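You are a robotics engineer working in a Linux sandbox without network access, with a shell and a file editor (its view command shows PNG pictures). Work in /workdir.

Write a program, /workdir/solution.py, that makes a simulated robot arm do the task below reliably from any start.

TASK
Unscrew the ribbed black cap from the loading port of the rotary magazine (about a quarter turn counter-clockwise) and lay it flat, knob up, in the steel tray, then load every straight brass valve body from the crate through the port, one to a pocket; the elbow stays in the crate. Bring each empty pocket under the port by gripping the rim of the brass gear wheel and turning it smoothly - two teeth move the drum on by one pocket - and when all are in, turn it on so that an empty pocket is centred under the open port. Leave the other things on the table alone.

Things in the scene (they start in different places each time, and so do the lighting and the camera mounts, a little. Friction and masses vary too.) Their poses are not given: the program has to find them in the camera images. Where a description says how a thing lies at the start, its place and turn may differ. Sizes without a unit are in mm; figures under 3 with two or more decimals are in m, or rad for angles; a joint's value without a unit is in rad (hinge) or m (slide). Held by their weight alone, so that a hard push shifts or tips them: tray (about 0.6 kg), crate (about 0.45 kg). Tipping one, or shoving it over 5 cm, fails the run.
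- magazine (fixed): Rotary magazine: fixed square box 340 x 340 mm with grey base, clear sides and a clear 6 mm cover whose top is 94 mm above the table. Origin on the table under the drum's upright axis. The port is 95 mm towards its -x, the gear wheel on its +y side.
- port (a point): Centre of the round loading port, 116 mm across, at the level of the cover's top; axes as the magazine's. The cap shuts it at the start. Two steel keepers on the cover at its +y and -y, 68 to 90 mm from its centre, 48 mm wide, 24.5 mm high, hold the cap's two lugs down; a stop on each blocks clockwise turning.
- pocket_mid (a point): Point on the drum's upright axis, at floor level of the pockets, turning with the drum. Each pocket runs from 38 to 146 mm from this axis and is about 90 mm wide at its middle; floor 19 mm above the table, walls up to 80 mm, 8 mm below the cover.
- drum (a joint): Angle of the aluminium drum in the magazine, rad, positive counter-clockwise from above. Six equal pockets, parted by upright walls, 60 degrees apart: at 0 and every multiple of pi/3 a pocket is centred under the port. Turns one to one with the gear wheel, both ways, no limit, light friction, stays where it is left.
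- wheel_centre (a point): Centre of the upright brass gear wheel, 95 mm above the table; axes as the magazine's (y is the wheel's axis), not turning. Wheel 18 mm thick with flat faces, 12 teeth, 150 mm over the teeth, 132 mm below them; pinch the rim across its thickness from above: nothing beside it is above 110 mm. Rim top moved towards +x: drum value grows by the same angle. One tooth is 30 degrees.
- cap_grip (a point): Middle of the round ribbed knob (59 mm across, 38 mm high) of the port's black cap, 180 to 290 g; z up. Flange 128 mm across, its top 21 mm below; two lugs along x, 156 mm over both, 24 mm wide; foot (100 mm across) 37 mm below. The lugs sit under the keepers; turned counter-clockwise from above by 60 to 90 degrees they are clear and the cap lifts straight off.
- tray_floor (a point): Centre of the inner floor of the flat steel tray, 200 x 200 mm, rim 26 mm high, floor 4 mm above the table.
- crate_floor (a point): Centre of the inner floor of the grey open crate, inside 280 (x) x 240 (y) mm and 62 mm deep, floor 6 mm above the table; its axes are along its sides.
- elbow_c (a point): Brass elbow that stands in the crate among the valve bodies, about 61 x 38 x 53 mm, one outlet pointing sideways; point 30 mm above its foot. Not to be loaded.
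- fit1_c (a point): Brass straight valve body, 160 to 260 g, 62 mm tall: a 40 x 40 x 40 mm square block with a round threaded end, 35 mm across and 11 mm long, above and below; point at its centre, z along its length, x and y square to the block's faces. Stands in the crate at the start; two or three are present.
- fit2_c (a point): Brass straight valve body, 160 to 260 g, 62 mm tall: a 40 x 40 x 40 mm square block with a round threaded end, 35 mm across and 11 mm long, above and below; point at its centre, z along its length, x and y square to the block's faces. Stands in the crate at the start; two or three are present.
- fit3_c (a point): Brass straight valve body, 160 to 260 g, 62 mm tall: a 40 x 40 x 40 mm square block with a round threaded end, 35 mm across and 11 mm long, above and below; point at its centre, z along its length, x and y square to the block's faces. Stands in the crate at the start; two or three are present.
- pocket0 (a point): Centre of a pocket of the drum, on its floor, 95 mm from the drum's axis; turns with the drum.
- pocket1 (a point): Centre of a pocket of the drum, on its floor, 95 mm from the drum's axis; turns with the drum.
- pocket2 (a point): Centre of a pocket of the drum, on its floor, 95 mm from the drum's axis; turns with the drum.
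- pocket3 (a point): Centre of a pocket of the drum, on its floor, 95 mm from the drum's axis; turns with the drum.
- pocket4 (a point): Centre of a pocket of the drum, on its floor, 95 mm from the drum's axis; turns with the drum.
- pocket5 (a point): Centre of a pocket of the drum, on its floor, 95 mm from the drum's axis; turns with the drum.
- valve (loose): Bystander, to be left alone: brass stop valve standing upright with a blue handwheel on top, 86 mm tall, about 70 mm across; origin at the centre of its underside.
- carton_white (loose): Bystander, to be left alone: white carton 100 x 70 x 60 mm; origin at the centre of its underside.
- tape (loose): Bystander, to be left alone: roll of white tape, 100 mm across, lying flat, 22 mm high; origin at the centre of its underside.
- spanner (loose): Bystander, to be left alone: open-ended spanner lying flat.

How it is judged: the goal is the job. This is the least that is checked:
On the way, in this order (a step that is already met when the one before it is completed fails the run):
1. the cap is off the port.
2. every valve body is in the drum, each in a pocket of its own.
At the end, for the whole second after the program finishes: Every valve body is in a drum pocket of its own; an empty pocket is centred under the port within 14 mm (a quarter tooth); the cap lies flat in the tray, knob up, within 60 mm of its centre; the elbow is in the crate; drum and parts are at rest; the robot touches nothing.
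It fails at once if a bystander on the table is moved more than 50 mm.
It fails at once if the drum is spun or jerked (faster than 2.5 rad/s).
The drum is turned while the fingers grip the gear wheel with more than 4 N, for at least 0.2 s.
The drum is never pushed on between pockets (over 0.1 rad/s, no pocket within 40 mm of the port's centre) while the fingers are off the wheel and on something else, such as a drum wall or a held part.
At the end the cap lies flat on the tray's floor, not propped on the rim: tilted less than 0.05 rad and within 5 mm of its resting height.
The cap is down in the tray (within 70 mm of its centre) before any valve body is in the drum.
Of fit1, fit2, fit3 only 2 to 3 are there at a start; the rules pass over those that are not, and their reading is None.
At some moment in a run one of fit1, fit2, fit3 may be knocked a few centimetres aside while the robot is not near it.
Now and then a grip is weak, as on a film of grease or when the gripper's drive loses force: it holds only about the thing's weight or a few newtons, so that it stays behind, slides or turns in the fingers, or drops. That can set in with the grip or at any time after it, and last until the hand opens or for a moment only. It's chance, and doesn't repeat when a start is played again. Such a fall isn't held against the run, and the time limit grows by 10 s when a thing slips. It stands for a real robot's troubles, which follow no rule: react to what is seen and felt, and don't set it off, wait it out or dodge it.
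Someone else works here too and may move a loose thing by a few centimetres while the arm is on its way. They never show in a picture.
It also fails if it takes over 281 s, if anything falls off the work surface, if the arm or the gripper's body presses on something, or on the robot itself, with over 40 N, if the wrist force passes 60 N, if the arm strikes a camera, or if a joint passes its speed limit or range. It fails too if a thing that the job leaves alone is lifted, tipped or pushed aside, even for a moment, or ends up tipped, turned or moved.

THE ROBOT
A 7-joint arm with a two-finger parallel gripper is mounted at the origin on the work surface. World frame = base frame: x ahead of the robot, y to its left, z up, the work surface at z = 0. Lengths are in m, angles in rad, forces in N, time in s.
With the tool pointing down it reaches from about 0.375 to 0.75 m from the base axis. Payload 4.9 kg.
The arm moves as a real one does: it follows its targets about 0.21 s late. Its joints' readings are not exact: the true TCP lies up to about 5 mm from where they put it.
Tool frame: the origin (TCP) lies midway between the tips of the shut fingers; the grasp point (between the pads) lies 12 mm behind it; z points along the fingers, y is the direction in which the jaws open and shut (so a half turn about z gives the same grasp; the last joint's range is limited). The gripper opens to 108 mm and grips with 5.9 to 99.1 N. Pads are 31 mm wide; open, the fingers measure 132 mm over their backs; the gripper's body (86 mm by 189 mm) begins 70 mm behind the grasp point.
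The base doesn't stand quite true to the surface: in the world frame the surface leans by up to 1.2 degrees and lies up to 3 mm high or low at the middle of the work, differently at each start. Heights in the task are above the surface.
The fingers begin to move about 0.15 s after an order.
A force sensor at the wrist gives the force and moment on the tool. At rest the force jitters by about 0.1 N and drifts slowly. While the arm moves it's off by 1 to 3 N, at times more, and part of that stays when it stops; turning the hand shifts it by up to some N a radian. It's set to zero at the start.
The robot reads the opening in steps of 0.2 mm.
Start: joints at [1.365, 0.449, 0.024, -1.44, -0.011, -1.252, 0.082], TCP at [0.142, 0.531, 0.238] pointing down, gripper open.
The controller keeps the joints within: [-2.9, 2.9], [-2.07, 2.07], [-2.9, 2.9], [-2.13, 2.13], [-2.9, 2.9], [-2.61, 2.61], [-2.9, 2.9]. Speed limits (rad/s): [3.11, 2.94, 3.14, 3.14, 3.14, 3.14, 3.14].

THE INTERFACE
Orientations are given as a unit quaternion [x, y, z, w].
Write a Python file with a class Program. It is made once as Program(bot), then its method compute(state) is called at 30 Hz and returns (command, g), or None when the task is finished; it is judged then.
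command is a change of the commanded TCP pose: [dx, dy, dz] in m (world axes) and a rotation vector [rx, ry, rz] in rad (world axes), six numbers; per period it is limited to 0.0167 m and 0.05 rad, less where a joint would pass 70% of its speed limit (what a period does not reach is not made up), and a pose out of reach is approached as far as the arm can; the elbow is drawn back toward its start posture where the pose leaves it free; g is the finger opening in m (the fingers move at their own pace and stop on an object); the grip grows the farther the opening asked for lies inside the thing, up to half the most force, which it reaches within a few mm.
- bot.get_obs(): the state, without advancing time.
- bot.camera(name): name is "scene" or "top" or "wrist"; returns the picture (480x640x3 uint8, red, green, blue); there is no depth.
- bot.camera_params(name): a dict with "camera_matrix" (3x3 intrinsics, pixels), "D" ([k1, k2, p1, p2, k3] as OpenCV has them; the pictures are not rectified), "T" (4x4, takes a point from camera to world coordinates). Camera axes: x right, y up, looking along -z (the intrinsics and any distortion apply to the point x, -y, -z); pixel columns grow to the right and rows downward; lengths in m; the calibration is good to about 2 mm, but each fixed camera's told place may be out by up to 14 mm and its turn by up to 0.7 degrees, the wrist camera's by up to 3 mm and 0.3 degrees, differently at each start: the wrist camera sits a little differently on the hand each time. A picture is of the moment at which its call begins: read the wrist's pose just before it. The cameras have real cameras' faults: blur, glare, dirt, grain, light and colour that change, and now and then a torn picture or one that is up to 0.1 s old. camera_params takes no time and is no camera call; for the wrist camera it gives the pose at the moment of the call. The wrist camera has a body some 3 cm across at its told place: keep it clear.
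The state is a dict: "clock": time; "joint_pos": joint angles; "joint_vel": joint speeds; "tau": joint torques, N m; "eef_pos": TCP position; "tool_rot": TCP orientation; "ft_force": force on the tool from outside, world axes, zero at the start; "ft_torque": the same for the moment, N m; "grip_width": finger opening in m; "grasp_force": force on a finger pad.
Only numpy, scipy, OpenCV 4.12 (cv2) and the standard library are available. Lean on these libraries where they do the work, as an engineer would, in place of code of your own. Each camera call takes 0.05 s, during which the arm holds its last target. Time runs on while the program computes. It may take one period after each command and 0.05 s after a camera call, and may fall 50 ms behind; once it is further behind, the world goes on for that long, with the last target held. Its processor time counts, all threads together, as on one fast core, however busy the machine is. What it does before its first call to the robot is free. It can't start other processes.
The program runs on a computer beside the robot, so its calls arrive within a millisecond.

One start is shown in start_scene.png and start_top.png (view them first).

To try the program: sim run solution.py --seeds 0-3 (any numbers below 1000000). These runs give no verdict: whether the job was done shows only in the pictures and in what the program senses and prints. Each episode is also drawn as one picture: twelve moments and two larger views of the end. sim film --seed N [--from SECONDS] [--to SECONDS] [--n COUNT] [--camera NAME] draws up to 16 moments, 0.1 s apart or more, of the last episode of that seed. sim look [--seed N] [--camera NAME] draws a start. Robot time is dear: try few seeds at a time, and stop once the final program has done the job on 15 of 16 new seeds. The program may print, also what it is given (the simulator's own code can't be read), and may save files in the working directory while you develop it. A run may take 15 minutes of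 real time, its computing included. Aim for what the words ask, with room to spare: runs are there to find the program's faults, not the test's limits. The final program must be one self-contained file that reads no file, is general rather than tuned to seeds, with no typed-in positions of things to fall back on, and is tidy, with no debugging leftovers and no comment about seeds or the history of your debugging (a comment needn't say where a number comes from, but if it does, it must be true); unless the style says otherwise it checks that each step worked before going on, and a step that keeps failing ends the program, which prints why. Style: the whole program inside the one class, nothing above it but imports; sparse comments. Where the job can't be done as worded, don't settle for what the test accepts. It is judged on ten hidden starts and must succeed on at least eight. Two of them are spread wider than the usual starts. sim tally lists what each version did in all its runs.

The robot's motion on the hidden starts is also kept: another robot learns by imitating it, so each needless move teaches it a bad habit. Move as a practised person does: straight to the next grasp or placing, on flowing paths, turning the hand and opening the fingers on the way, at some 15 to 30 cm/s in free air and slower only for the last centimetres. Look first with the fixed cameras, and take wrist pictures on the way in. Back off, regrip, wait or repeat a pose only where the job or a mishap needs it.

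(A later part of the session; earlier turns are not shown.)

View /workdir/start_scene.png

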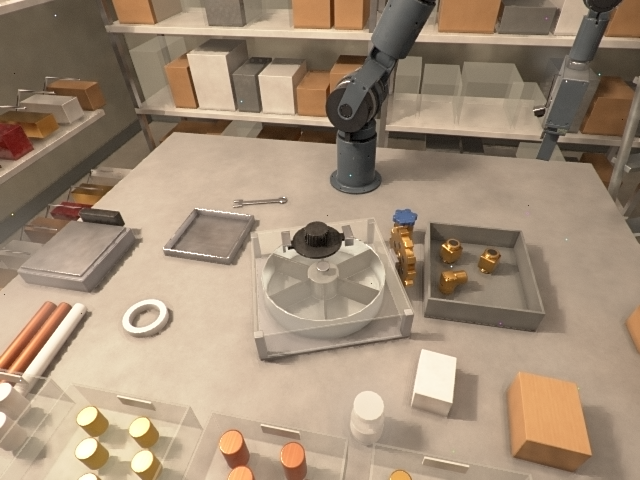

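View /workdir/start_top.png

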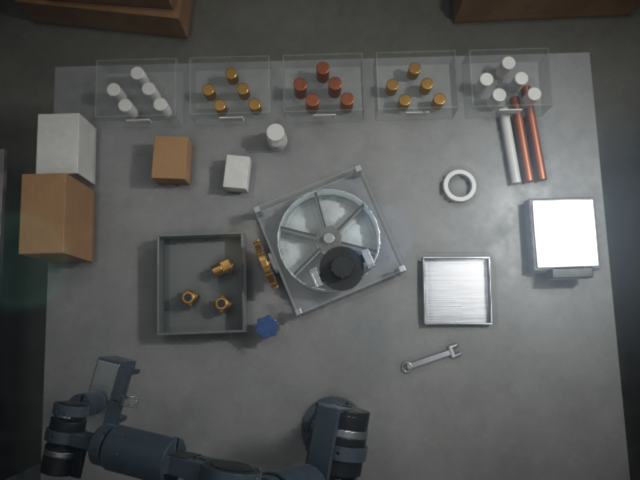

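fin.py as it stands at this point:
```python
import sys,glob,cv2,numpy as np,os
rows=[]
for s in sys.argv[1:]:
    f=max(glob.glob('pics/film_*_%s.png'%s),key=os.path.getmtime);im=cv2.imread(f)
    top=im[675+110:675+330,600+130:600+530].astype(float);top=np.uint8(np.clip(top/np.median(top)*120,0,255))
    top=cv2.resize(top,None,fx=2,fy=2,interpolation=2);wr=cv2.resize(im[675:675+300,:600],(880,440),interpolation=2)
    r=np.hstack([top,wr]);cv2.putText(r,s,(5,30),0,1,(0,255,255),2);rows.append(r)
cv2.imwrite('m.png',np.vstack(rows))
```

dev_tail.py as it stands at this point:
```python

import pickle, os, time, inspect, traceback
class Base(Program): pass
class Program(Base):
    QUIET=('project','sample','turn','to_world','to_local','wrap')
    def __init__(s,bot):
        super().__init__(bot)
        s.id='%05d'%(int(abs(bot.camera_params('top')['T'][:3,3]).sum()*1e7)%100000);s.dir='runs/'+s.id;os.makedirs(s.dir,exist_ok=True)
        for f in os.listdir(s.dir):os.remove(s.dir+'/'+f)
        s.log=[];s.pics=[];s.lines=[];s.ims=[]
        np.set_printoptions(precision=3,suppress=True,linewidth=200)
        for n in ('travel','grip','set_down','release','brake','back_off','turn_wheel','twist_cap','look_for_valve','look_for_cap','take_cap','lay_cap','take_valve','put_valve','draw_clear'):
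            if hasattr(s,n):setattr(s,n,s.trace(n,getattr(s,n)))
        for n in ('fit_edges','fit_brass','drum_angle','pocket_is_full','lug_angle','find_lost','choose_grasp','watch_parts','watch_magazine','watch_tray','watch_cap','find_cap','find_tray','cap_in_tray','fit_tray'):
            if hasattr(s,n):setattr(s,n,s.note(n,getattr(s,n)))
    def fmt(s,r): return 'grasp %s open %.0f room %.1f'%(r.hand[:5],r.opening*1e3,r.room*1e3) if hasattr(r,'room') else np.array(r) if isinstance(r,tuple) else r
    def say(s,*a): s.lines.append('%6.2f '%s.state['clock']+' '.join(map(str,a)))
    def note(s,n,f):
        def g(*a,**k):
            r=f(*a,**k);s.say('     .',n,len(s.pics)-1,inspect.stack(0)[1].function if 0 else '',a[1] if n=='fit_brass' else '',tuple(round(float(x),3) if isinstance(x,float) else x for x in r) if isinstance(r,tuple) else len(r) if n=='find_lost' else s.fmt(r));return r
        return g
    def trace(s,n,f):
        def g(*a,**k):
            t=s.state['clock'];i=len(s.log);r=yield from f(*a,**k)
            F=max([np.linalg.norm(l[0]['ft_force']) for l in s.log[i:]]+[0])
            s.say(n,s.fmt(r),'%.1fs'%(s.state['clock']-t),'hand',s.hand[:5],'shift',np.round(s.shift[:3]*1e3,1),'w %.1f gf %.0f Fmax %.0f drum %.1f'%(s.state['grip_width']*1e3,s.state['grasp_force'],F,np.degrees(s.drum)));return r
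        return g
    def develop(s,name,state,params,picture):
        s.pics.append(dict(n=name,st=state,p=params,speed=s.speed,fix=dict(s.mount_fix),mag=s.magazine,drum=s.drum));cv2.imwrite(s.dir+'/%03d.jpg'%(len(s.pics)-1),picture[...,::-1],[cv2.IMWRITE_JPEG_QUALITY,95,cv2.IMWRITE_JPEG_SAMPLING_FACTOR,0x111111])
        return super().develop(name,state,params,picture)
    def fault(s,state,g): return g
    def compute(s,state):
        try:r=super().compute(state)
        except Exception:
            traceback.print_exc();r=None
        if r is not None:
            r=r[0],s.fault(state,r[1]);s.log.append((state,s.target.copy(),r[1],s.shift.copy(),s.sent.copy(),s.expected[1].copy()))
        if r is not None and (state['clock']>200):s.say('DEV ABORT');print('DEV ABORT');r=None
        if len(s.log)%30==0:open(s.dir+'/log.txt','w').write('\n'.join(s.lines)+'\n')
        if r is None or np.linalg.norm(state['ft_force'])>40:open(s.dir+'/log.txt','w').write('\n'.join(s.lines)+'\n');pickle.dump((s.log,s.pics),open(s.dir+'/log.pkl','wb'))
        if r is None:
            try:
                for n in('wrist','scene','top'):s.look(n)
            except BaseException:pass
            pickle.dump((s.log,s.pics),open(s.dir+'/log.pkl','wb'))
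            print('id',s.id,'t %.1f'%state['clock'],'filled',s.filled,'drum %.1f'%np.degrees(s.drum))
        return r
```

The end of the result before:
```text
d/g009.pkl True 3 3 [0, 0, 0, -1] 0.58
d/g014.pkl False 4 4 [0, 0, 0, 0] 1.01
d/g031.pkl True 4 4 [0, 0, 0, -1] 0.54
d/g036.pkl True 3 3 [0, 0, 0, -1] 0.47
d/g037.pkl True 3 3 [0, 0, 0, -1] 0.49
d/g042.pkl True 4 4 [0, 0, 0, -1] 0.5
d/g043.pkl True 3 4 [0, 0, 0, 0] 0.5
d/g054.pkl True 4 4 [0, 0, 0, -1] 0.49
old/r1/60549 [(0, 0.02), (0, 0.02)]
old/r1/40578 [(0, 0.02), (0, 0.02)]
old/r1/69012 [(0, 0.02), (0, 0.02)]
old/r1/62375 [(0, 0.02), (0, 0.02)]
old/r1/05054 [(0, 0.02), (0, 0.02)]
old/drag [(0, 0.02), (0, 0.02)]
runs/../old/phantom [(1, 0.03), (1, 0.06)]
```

```bash
cd /workdir && rm -rf runs/*; ( cat dev.py; cat <<'E'
class B4(Program):pass
class Program(B4):
    def survey(s):
        super().survey();print('survey',[p.kind for p in s.parts]);v=s.valves()[0];s.parts=[p for p in s.parts if p is not v]
    def find_new_parts(s,v):
        n=len(s.parts);r=super().find_new_parts(v)
        if len(s.parts)>n:print('added',v.name,v.time,s.parts[-1].pose)
        return r
E
) > exp.py; sim run exp.py --seeds 306 | cut -c1-200; . ./mkf.sh; show; python3 fin.py 306
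```

View /workdir/m.png

```text
seed 306: ran (50.15 s, 0.17 s of it while the program computed)
  peaks (forces smoothed over 0.04 s; joint_speed as a share of its limit): {'wrist_N': 24.11, 'joint_speed': 0.61}; upsets: ['tray was moved 31 mm at 8.4 s']
  printed:
    added top 0.0 [0.353 0.283 0.037 1.334 0.    0.   ]
    survey ['elbow', 'standing', 'standing']
    added wrist 18.1 [0.356 0.373 0.038 1.054 0.    0.   ]
    A valve body is not where it should be: looking for it.
    Done: 2 valve bodies loaded.
    id 52544 t 48.7 filled {0, 1} drum 123.0
seed 306 drawn, picture: /workdir/pics/film_104_306.png
1 run
runs/52544
  7.23 take_cap True 6.7s hand [ 0.495 -0.105  0.113  1.306  0.   ] w 58.4 gf 49 Fmax 4 drum -22.9
 10.90 lay_cap True 3.7s hand [ 0.433 -0.444  0.024  0.617  0.   ] w 61.5 gf 0 Fmax 25 drum -22.9
 16.62 turn_wheel [0.192 0.2  ] 1.3s hand [ 0.6    0.093  0.141 -0.015  0.199] w 18.1 gf 22 Fmax 10 drum 0.5
 20.30 take_valve grasp [ 0.     0.    -0.004  0.     0.   ] open 66 room 32.0 3.4s hand [ 0.35   0.274  0.034  1.361 -0.   ] w 39.8 gf 49 Fmax 7 drum 0.5
 24.23 put_valve True 3.9s hand [ 0.494 -0.104  0.039  1.562  0.   ] w 42.8 gf 0 Fmax 26 drum 0.5
 30.22 turn_wheel [0.519 0.425] 2.2s hand [0.614 0.093 0.135 0.001 0.439] w 18.0 gf 21 Fmax 22 drum 64.0
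 33.73 take_valve grasp [-0.008  0.    -0.004  0.     0.   ] open 66 room 12.0 3.2s hand [0.354 0.364 0.037 0.991 0.011] w 39.9 gf 49 Fmax 5 drum 64.0
 34.50 travel slipped 0.8s hand [0.362 0.341 0.118 1.024 0.008] w 28.1 gf 0 Fmax 6 drum 64.0
 34.67 put_valve False 0.9s hand [0.366 0.33  0.14  1.035 0.005] w 28.0 gf 0 Fmax 6 drum 64.0
 35.10 look_for_valve None 0.2s hand [0.365 0.325 0.145 1.042 0.011] w 40.9 gf 0 Fmax 0 drum 64.0
 36.85 take_valve grasp [ 0.     0.    -0.004  0.     0.   ] open 66 room 11.3 1.8s hand [0.362 0.365 0.035 1.005 0.009] w 39.9 gf 49 Fmax 8 drum 64.0
 41.48 put_valve True 4.6s hand [ 0.493 -0.111  0.037  1.634  0.013] w 42.9 gf 0 Fmax 17 drum 64.0
 47.43 turn_wheel [0.489 0.425] 2.1s hand [ 0.612  0.093  0.135 -0.     0.438] w 18.1 gf 17 Fmax 25 drum 123.0
```

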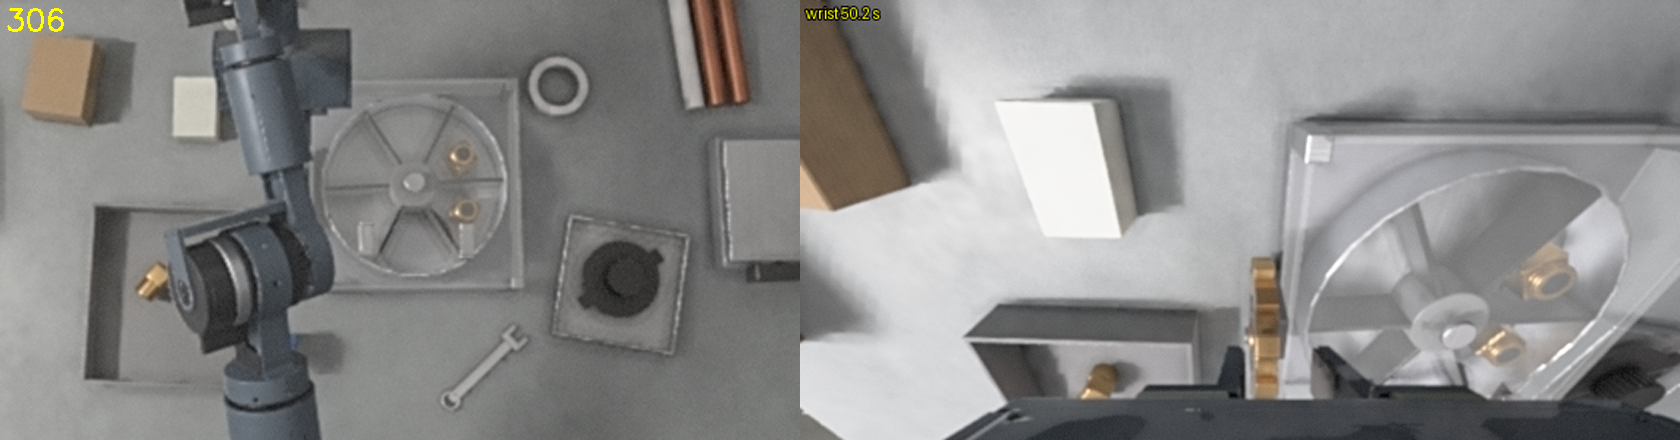

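```bash
cd /workdir && mv final.txt final_prev.txt; md5sum solution.py; sim run solution.py --seeds 500-503 2>&1 | grep -v drawn | sed 's/(forces.*limit)//' | cut -c1-220 | tee final.txt; python3 fin.py 500 501 502 503
```

View /workdir/m.png

```text
65bfa88ddda716bec9914a10361441f7  solution.py
seed 500: ran (62.17 s, 0.1 s of it while the program computed)
  peaks : {'wrist_N': 31.03, 'joint_speed': 0.6}; upsets: ['tray was moved 22 mm at 8.9 s']
  printed:
    Done: 3 valve bodies loaded.
seed 501: ran (51.59 s, 0.23 s of it while the program computed)
  peaks : {'wrist_N': 23.71, 'joint_speed': 0.59}; upsets: ['fit3 knocked at 12.2 s']
  printed:
    A valve body is not where it should be: looking for it.
    Done: 2 valve bodies loaded.
seed 502: ran (59.76 s, 0.14 s of it while the program computed)
  peaks : {'wrist_N': 25.33, 'joint_speed': 0.58}; upsets: ['tray was moved 20 mm at 8.5 s', 'fit1 knocked at 52.2 s']
  printed:
    Done: 3 valve bodies loaded.
seed 503: ran (77.33 s, 0.18 s of it while the program computed)
  peaks : {'wrist_N': 27.08, 'joint_speed': 0.61}; upsets: ['fit3 knocked at 50.4 s']
  printed:
    The cap is not where it should be: looking for it.
    A valve body is not where it should be: looking for it.
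    A valve body is not where it should be: looking for it.
    Done: 3 valve bodies loaded.
4 run
```

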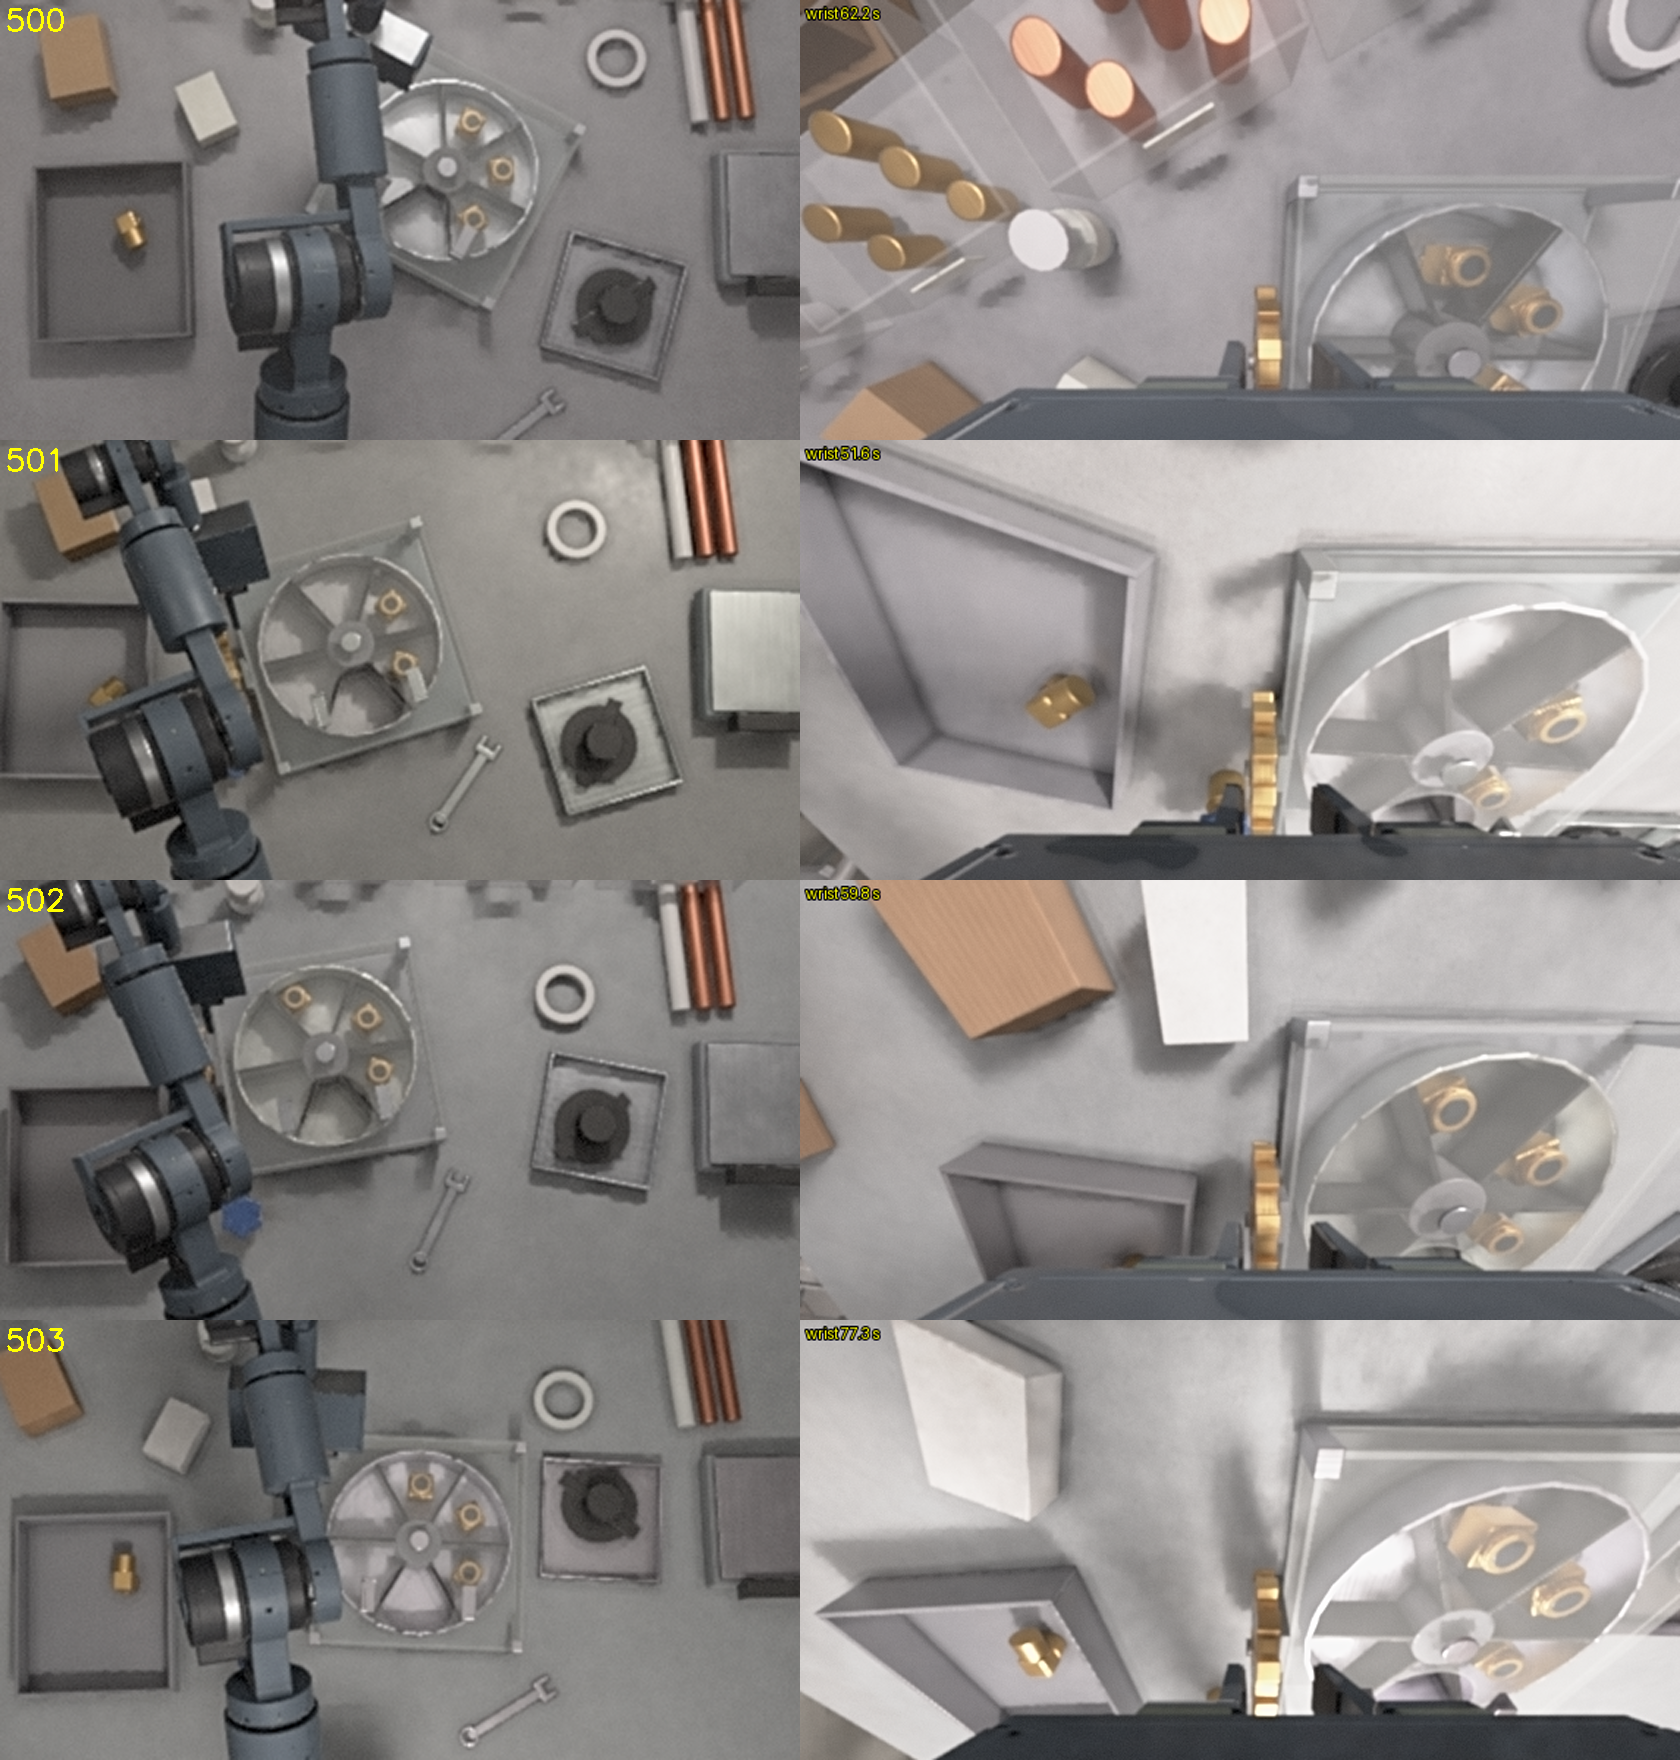

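```bash
cd /workdir && sim film --seed 503 --from 5 --to 20 --n 16 --camera scene; sim film --seed 503 --from 24 --to 66 --n 16 --camera wrist;  sim film --seed 501 --from 17 --to 41 --n 16 --camera wrist; sim film --seed 503 --from 77 --to 77.3 --n 1 --camera scene
```

```text
picture: /workdir/pics/part_4_503.png
picture: /workdir/pics/part_5_503.png
picture: /workdir/pics/part_6_501.png
picture: /workdir/pics/part_7_503.png
```

View /workdir/pics/part_4_503.png

View /workdir/pics/part_5_503.png

View /workdir/pics/part_6_501.png

View /workdir/pics/part_7_503.png

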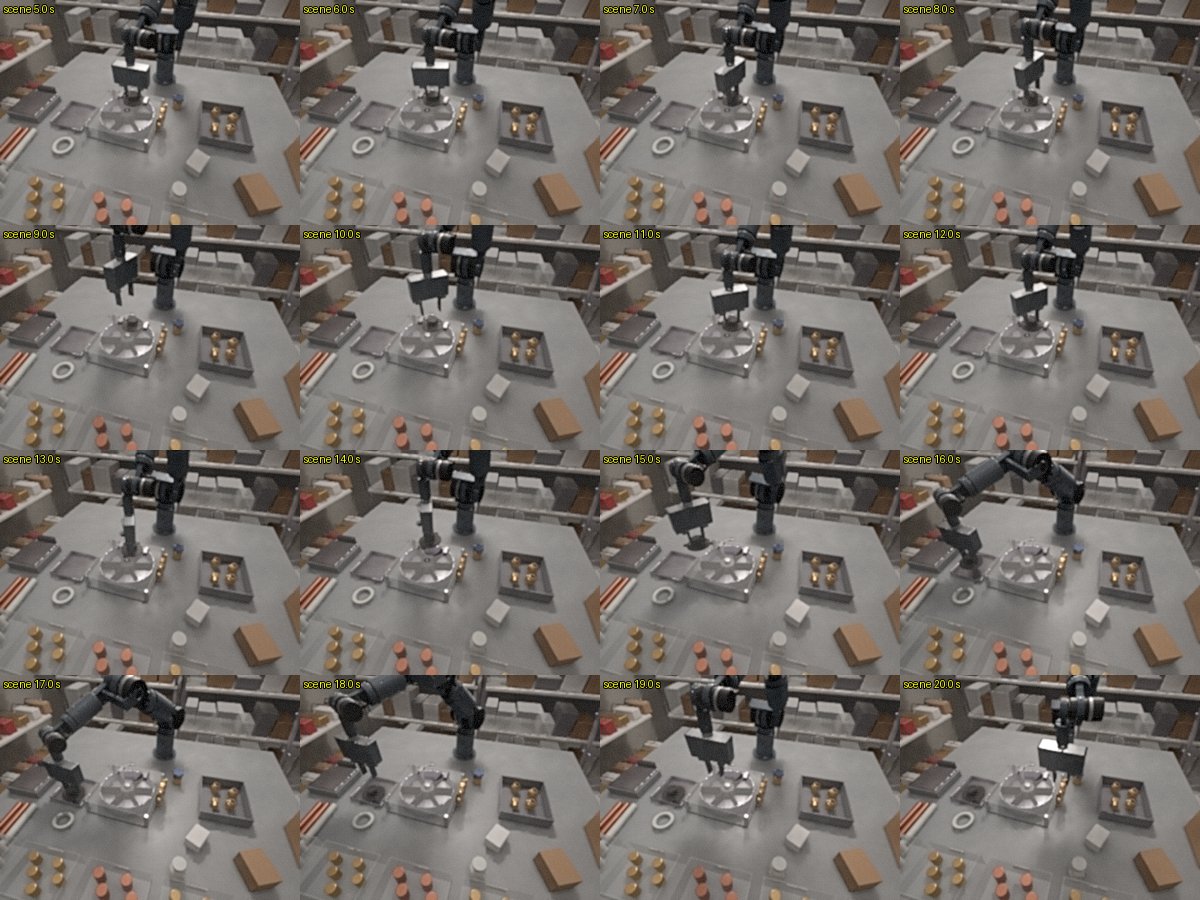

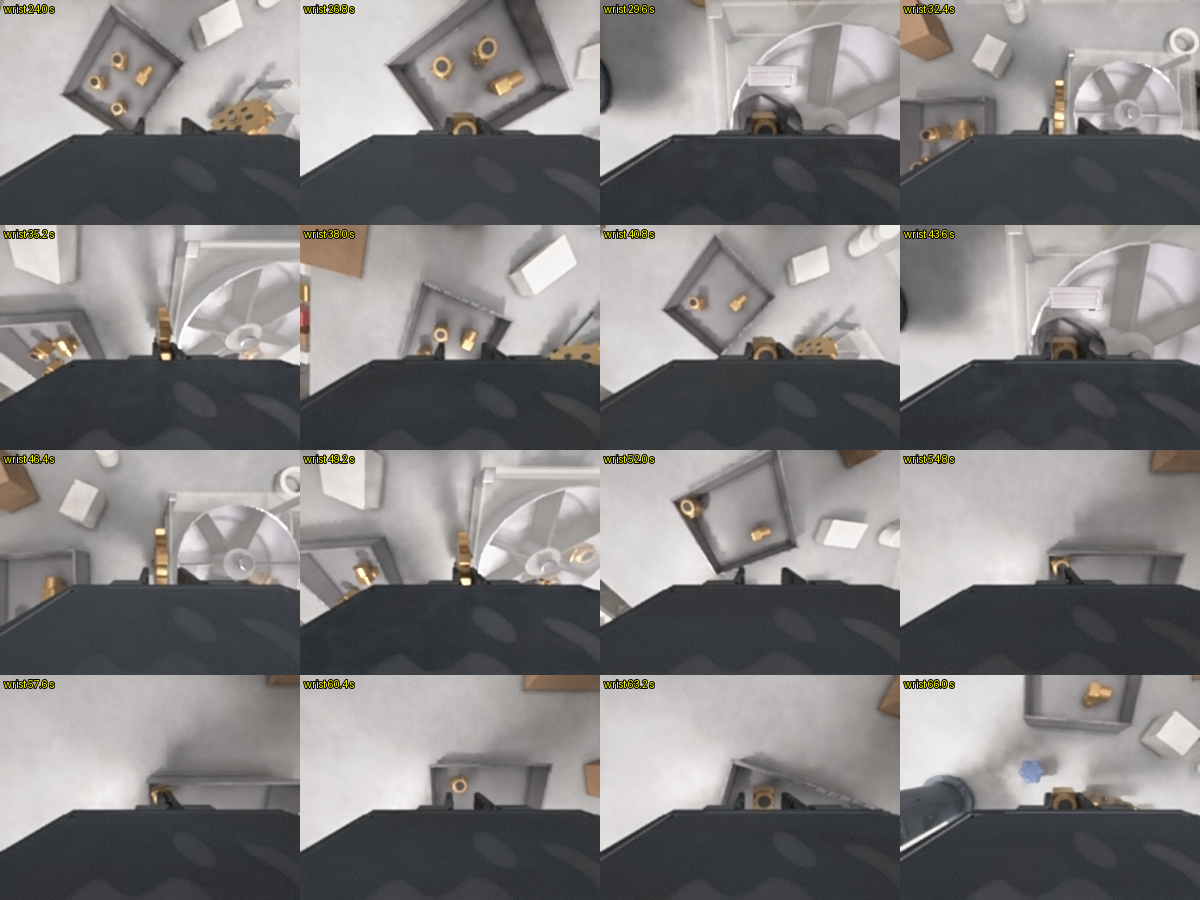

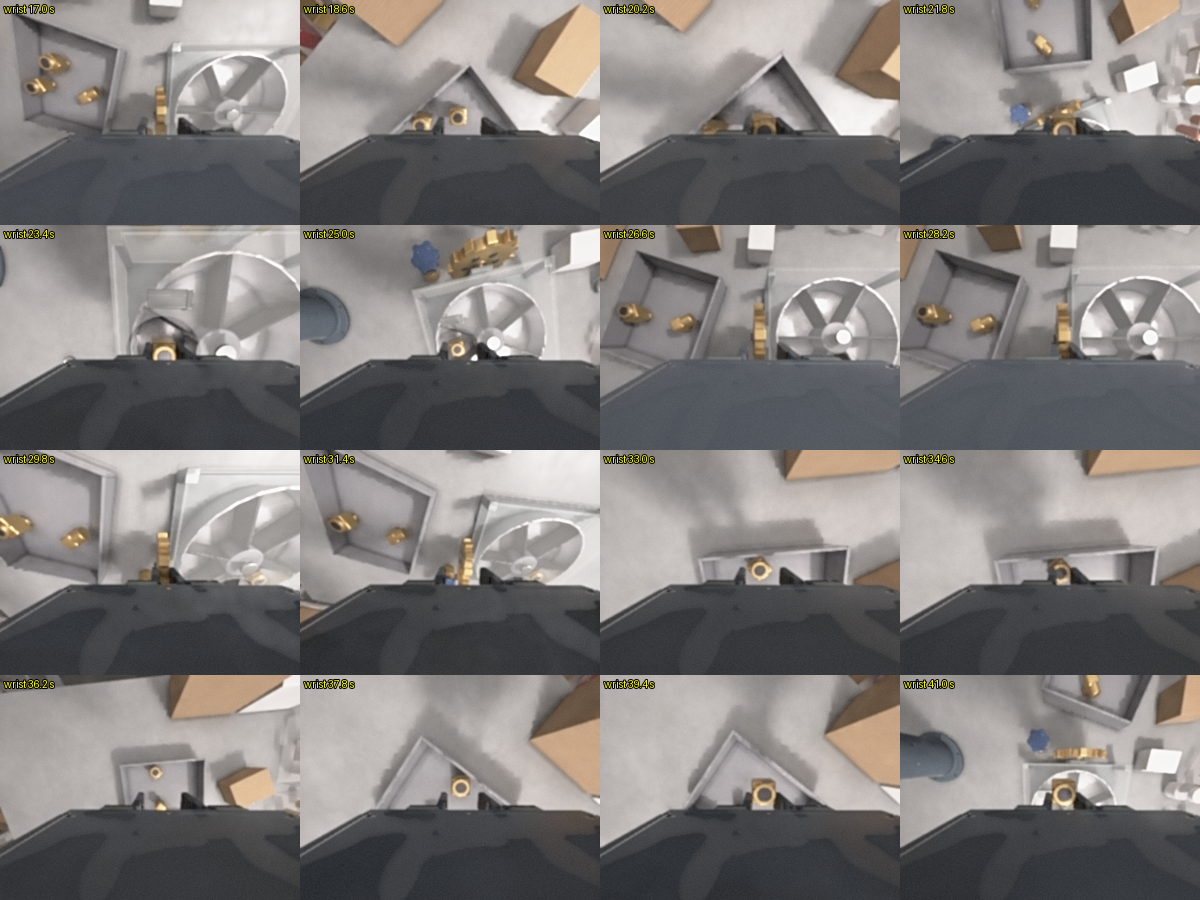

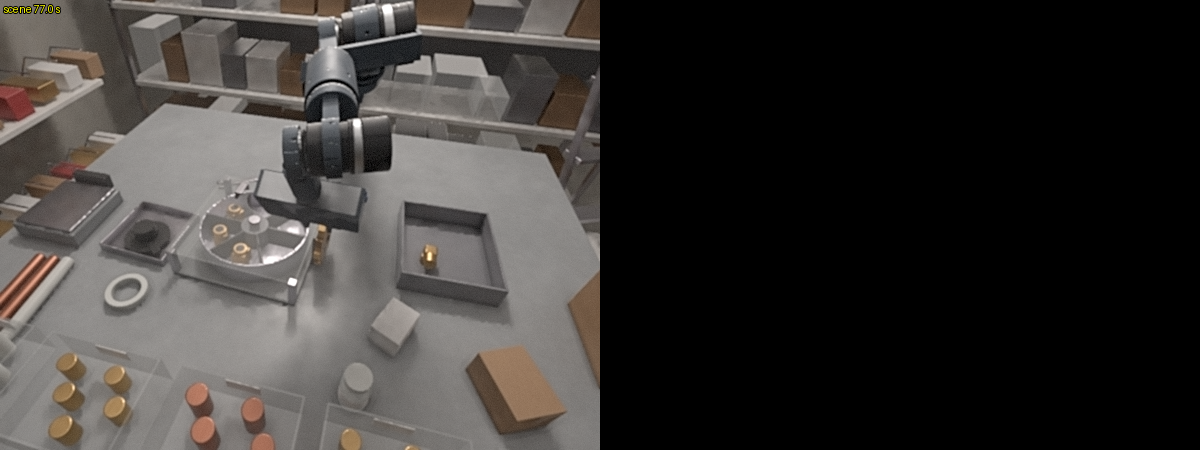

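```bash
cd /workdir && rm -rf runs/*; for a in "503 11.5" "501 38.5"; do set -- $a; sed "s/state\['clock'\]>200/state['clock']>$2/" dev.py > exp.py; sim run exp.py --seeds $1 | grep " id "; done; for r in runs/*; do echo $r; grep -E "fit_tray|lay_cap|take_cap" $r/log.txt | cut -c1-150; awk '$1>30' $r/log.txt | cut -c1-150; done
```

```text
    id 26592 t 11.5 filled set() drum 15.6
    id 08300 t 38.5 filled {0} drum 59.5
runs/08300
  0.00      . fit_tray 2   (array([ 0.382, -0.43 ,  0.   ,  0.331,  0.   ,  0.   ]), np.float32(0.7516115), 0.738)
  0.00      . fit_tray 3   (array([ 0.39 , -0.428,  0.   ,  0.311,  0.   ,  0.   ]), np.float32(0.6701633), 0.745)
  6.77 take_cap True 6.3s hand [ 0.461 -0.047  0.114  1.633 -0.001] shift [14.  -5.5  2.5] w 58.4 gf 49 Fmax 7 drum -16.0
  8.00      . fit_tray 10   (array([ 0.397, -0.435,  0.002,  0.319,  0.   ,  0.   ]), np.float32(0.74632466), 0.868)
  8.28      . fit_tray 11   (array([ 0.4  , -0.435,  0.002,  0.3  ,  0.   ,  0.   ]), np.float32(0.7178325), 0.929)
  8.57      . fit_tray 12   (array([ 0.404, -0.434,  0.002,  0.325,  0.   ,  0.   ]), np.float32(0.50579107), 0.642)
  8.85      . fit_tray 13   (array([ 0.404, -0.434,  0.002,  0.329,  0.   ,  0.   ]), np.float32(0.43139827), 0.58)
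  9.13      . fit_tray 14   (array([ 0.402, -0.434,  0.002,  0.302,  0.   ,  0.   ]), np.float32(0.3706807), 0.53)
 10.32 lay_cap True 3.6s hand [ 0.4   -0.435  0.035  1.134  0.   ] shift [0. 0. 0.] w 61.7 gf 0 Fmax 21 drum -16.0
 16.28      . fit_tray 21   (array([ 0.396, -0.435,  0.002,  0.329,  0.   ,  0.   ]), np.float32(0.7473562), 0.741)
 30.10      . drum_angle 45   -0.07853981633974472
 30.10      . pocket_is_full 45   False
 30.10      . pocket_is_full 45   False
 30.10 turn_wheel [0.519 0.525] 2.2s hand [0.512 0.18  0.135 0.32  0.532] shift [-0.6  1.9 -3.3] w 18.3 gf 21 Fmax 18 drum 55.5
 30.93      . drum_angle 47   -0.008726646259971438
 30.93      . pocket_is_full 47   False
 30.93      . pocket_is_full 47   False
 30.93 turn_wheel [0.598 0.525] 0.8s hand [0.515 0.181 0.133 0.32  0.535] shift [-0.6  1.9 -3.3] w 18.3 gf 21 Fmax 15 drum 59.5
 31.23 release None 0.3s hand [0.517 0.181 0.132 0.32  0.533] shift [-0.6  1.9 -3.3] w 21.1 gf 0 Fmax 15 drum 59.5
 31.23      . choose_grasp 47   grasp [0.    0.    0.024 0.785 0.   ] open 61 room 9.2
 31.23      . choose_grasp 47   grasp [0.    0.    0.024 0.785 0.   ] open 61 room 9.2
 32.20      . fit_brass 48  elbow (array([0.462, 0.389, 0.038, 5.511, 0.   , 0.   ]), 0.05, 1.0)
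 32.20      . watch_parts 48   False
 32.48      . fit_brass 49  elbow (array([0.459, 0.393, 0.038, 5.511, 0.   , 0.   ]), 0.043, 1.0)
 32.48      . fit_brass 49  standing (array([0.448, 0.528, 0.039, 0.726, 0.   , 0.   ]), -0.001, 1.0)
 32.48      . fit_edges 49   (array([0.467, 0.443, 0.002, 0.009, 0.   , 0.   ]), 0.419)
 32.48      . watch_parts 49   True
 32.77      . fit_brass 50  elbow (array([0.458, 0.394, 0.038, 5.503, 0.   , 0.   ]), 0.02, 1.0)
 32.77      . fit_brass 50  standing (array([0.446, 0.531, 0.039, 0.741, 0.   , 0.   ]), 0.004, 1.0)
 32.77      . fit_edges 50   (array([0.466, 0.445, 0.002, 0.01 , 0.   , 0.   ]), 0.537)
 32.77      . watch_parts 50   True
 33.05      . fit_brass 51  elbow (array([0.455, 0.392, 0.038, 5.636, 0.   , 0.   ]), 0.015, 0.532)
 33.05      . fit_brass 51  standing (array([0.445, 0.532, 0.039, 0.679, 0.   , 0.   ]), 0.027, 1.0)
 33.05      . fit_edges 51   (array([0.464, 0.441, 0.002, 0.001, 0.   , 0.   ]), 0.422)
 33.05      . watch_parts 51   True
 33.87 travel arrived 2.6s hand [0.446 0.529 0.067 1.492 0.005] shift [-0.   0.  -0.1] w 61.1 gf 0 Fmax 3 drum 59.5
 35.10 grip False 1.2s hand [0.446 0.529 0.063 1.491 0.005] shift [-0.   0.  -0.1] w 23.1 gf 0 Fmax 1 drum 59.5
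 35.10 take_valve None 3.9s hand [0.446 0.529 0.063 1.491 0.005] shift [-0.   0.  -0.1] w 23.1 gf 0 Fmax 3 drum 59.5
 35.30 release None 0.2s hand [0.446 0.529 0.063 1.491 0.005] shift [-0.   0.  -0.1] w 25.9 gf 0 Fmax 0 drum 59.5
 35.50      . find_lost 53   0
 35.50      . watch_parts 53   False
 36.80 travel arrived 1.3s hand [0.447 0.498 0.243 1.491 0.003] shift [0. 0. 0.] w 66.0 gf 0 Fmax 2 drum 59.5
 37.07      . fit_brass 56  elbow (array([0.456, 0.396, 0.038, 5.536, 0.   , 0.   ]), 0.004, 0.268)
 37.07      . fit_brass 56  standing (array([0.445, 0.532, 0.039, 0.625, 0.   , 0.   ]), 0.044, 1.0)
 37.07      . find_lost 56   1
 37.07      . fit_edges 56   (array([ 0.466,  0.443,  0.002, -0.013,  0.   ,  0.   ]), 0.376)
 37.07      . watch_parts 56   True
 37.07 look_for_valve None 1.8s hand [0.446 0.496 0.248 1.492 0.006] shift [0. 0. 0.] w 66.0 gf 0 Fmax 2 drum 59.5
 37.07      . choose_grasp 56   grasp [-0.    -0.016 -0.004  1.571  0.   ] open 66 room 6.3
 37.07      . choose_grasp 56   grasp [-0.    -0.016 -0.004  1.571  0.   ] open 66 room 6.3
 37.07      . fit_brass 57  elbow (array([0.455, 0.396, 0.038, 5.503, 0.   , 0.   ]), 0.004, 0.267)
 37.07      . fit_brass 57  standing (array([0.445, 0.532, 0.039, 0.658, 0.   , 0.   ]), 0.047, 1.0)
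 37.07      . fit_edges 57   (array([ 0.466,  0.443,  0.002, -0.012,  0.   ,  0.   ]), 0.355)
 37.07      . watch_parts 57   True
 37.37      . fit_brass 58  elbow (array([0.455, 0.396, 0.038, 5.589, 0.   , 0.   ]), 0.002, 0.268)
 37.37      . fit_brass 58  standing (array([0.445, 0.532, 0.039, 0.657, 0.   , 0.   ]), 0.037, 1.0)
 37.37      . fit_edges 58   (array([ 0.466,  0.442,  0.002, -0.013,  0.   ,  0.   ]), 0.321)
 37.37      . watch_parts 58   True
 37.65      . fit_brass 59  elbow (array([0.454, 0.398, 0.038, 5.62 , 0.   , 0.   ]), 0.003, 0.194)
 37.65      . fit_brass 59  standing (array([0.445, 0.532, 0.039, 0.65 , 0.   , 0.   ]), 0.022, 1.0)
 37.65      . fit_edges 59   (array([ 0.467,  0.441,  0.002, -0.01 ,  0.   ,  0.   ]), 0.282)
 37.65      . watch_parts 59   True
 37.93      . fit_brass 60  elbow (array([0.459, 0.391, 0.038, 5.598, 0.   , 0.   ]), 1.0, 0.0)
 37.93      . fit_brass 60  standing (array([0.445, 0.532, 0.039, 0.651, 0.   , 0.   ]), 0.014, 1.0)
 37.93      . fit_edges 60   (array([ 0.468,  0.442,  0.002, -0.011,  0.   ,  0.   ]), 0.286)
 37.93      . watch_parts 60   True
 38.22      . fit_brass 61  elbow (array([0.459, 0.391, 0.038, 5.598, 0.   , 0.   ]), 1.0, 0.0)
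 38.22      . fit_brass 61  standing (array([0.444, 0.532, 0.039, 0.648, 0.   , 0.   ]), -0.002, 1.0)
 38.22      . fit_edges 61   (array([ 0.469,  0.44 ,  0.002, -0.019,  0.   ,  0.   ]), 0.284)
 38.22      . watch_parts 61   True
 38.53 DEV ABORT
runs/26592
  0.00      . fit_tray 2   (array([ 0.558, -0.428,  0.   , -0.055,  0.   ,  0.   ]), np.float32(0.5059502), 0.937)
  0.00      . fit_tray 3   (array([ 0.555, -0.429,  0.   , -0.056,  0.   ,  0.   ]), np.float32(0.3562293), 0.506)
  7.08 take_cap True 6.6s hand [ 0.425 -0.115  0.113  1.25  -0.001] shift [12.1 -1.9  1.7] w 58.4 gf 50 Fmax 8 drum 15.6
  8.12      . fit_tray 10   (array([ 0.57 , -0.43 ,  0.   , -0.053,  0.   ,  0.   ]), np.float32(0.48966068), 0.932)
  8.40      . fit_tray 11   (array([ 0.57 , -0.431,  0.   , -0.039,  0.   ,  0.   ]), np.float32(0.33539593), 0.798)
  8.68      . fit_tray 12   (array([ 0.566, -0.495,  0.   , -0.124,  0.   ,  0.   ]), np.float32(0.2329541), 0.636)
  8.97      . fit_tray 13   (array([ 0.574, -0.433,  0.   ,  0.026,  0.   ,  0.   ]), np.float32(0.1369291), 0.418)
  9.25      . fit_tray 14   (array([ 0.56 , -0.446,  0.   , -0.026,  0.   ,  0.   ]), np.float32(0.12794608), 0.421)
 10.47 lay_cap True 3.4s hand [ 0.57  -0.43   0.033  0.737 -0.   ] shift [0. 0. 0.] w 61.7 gf 0 Fmax 13 drum 15.6
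```

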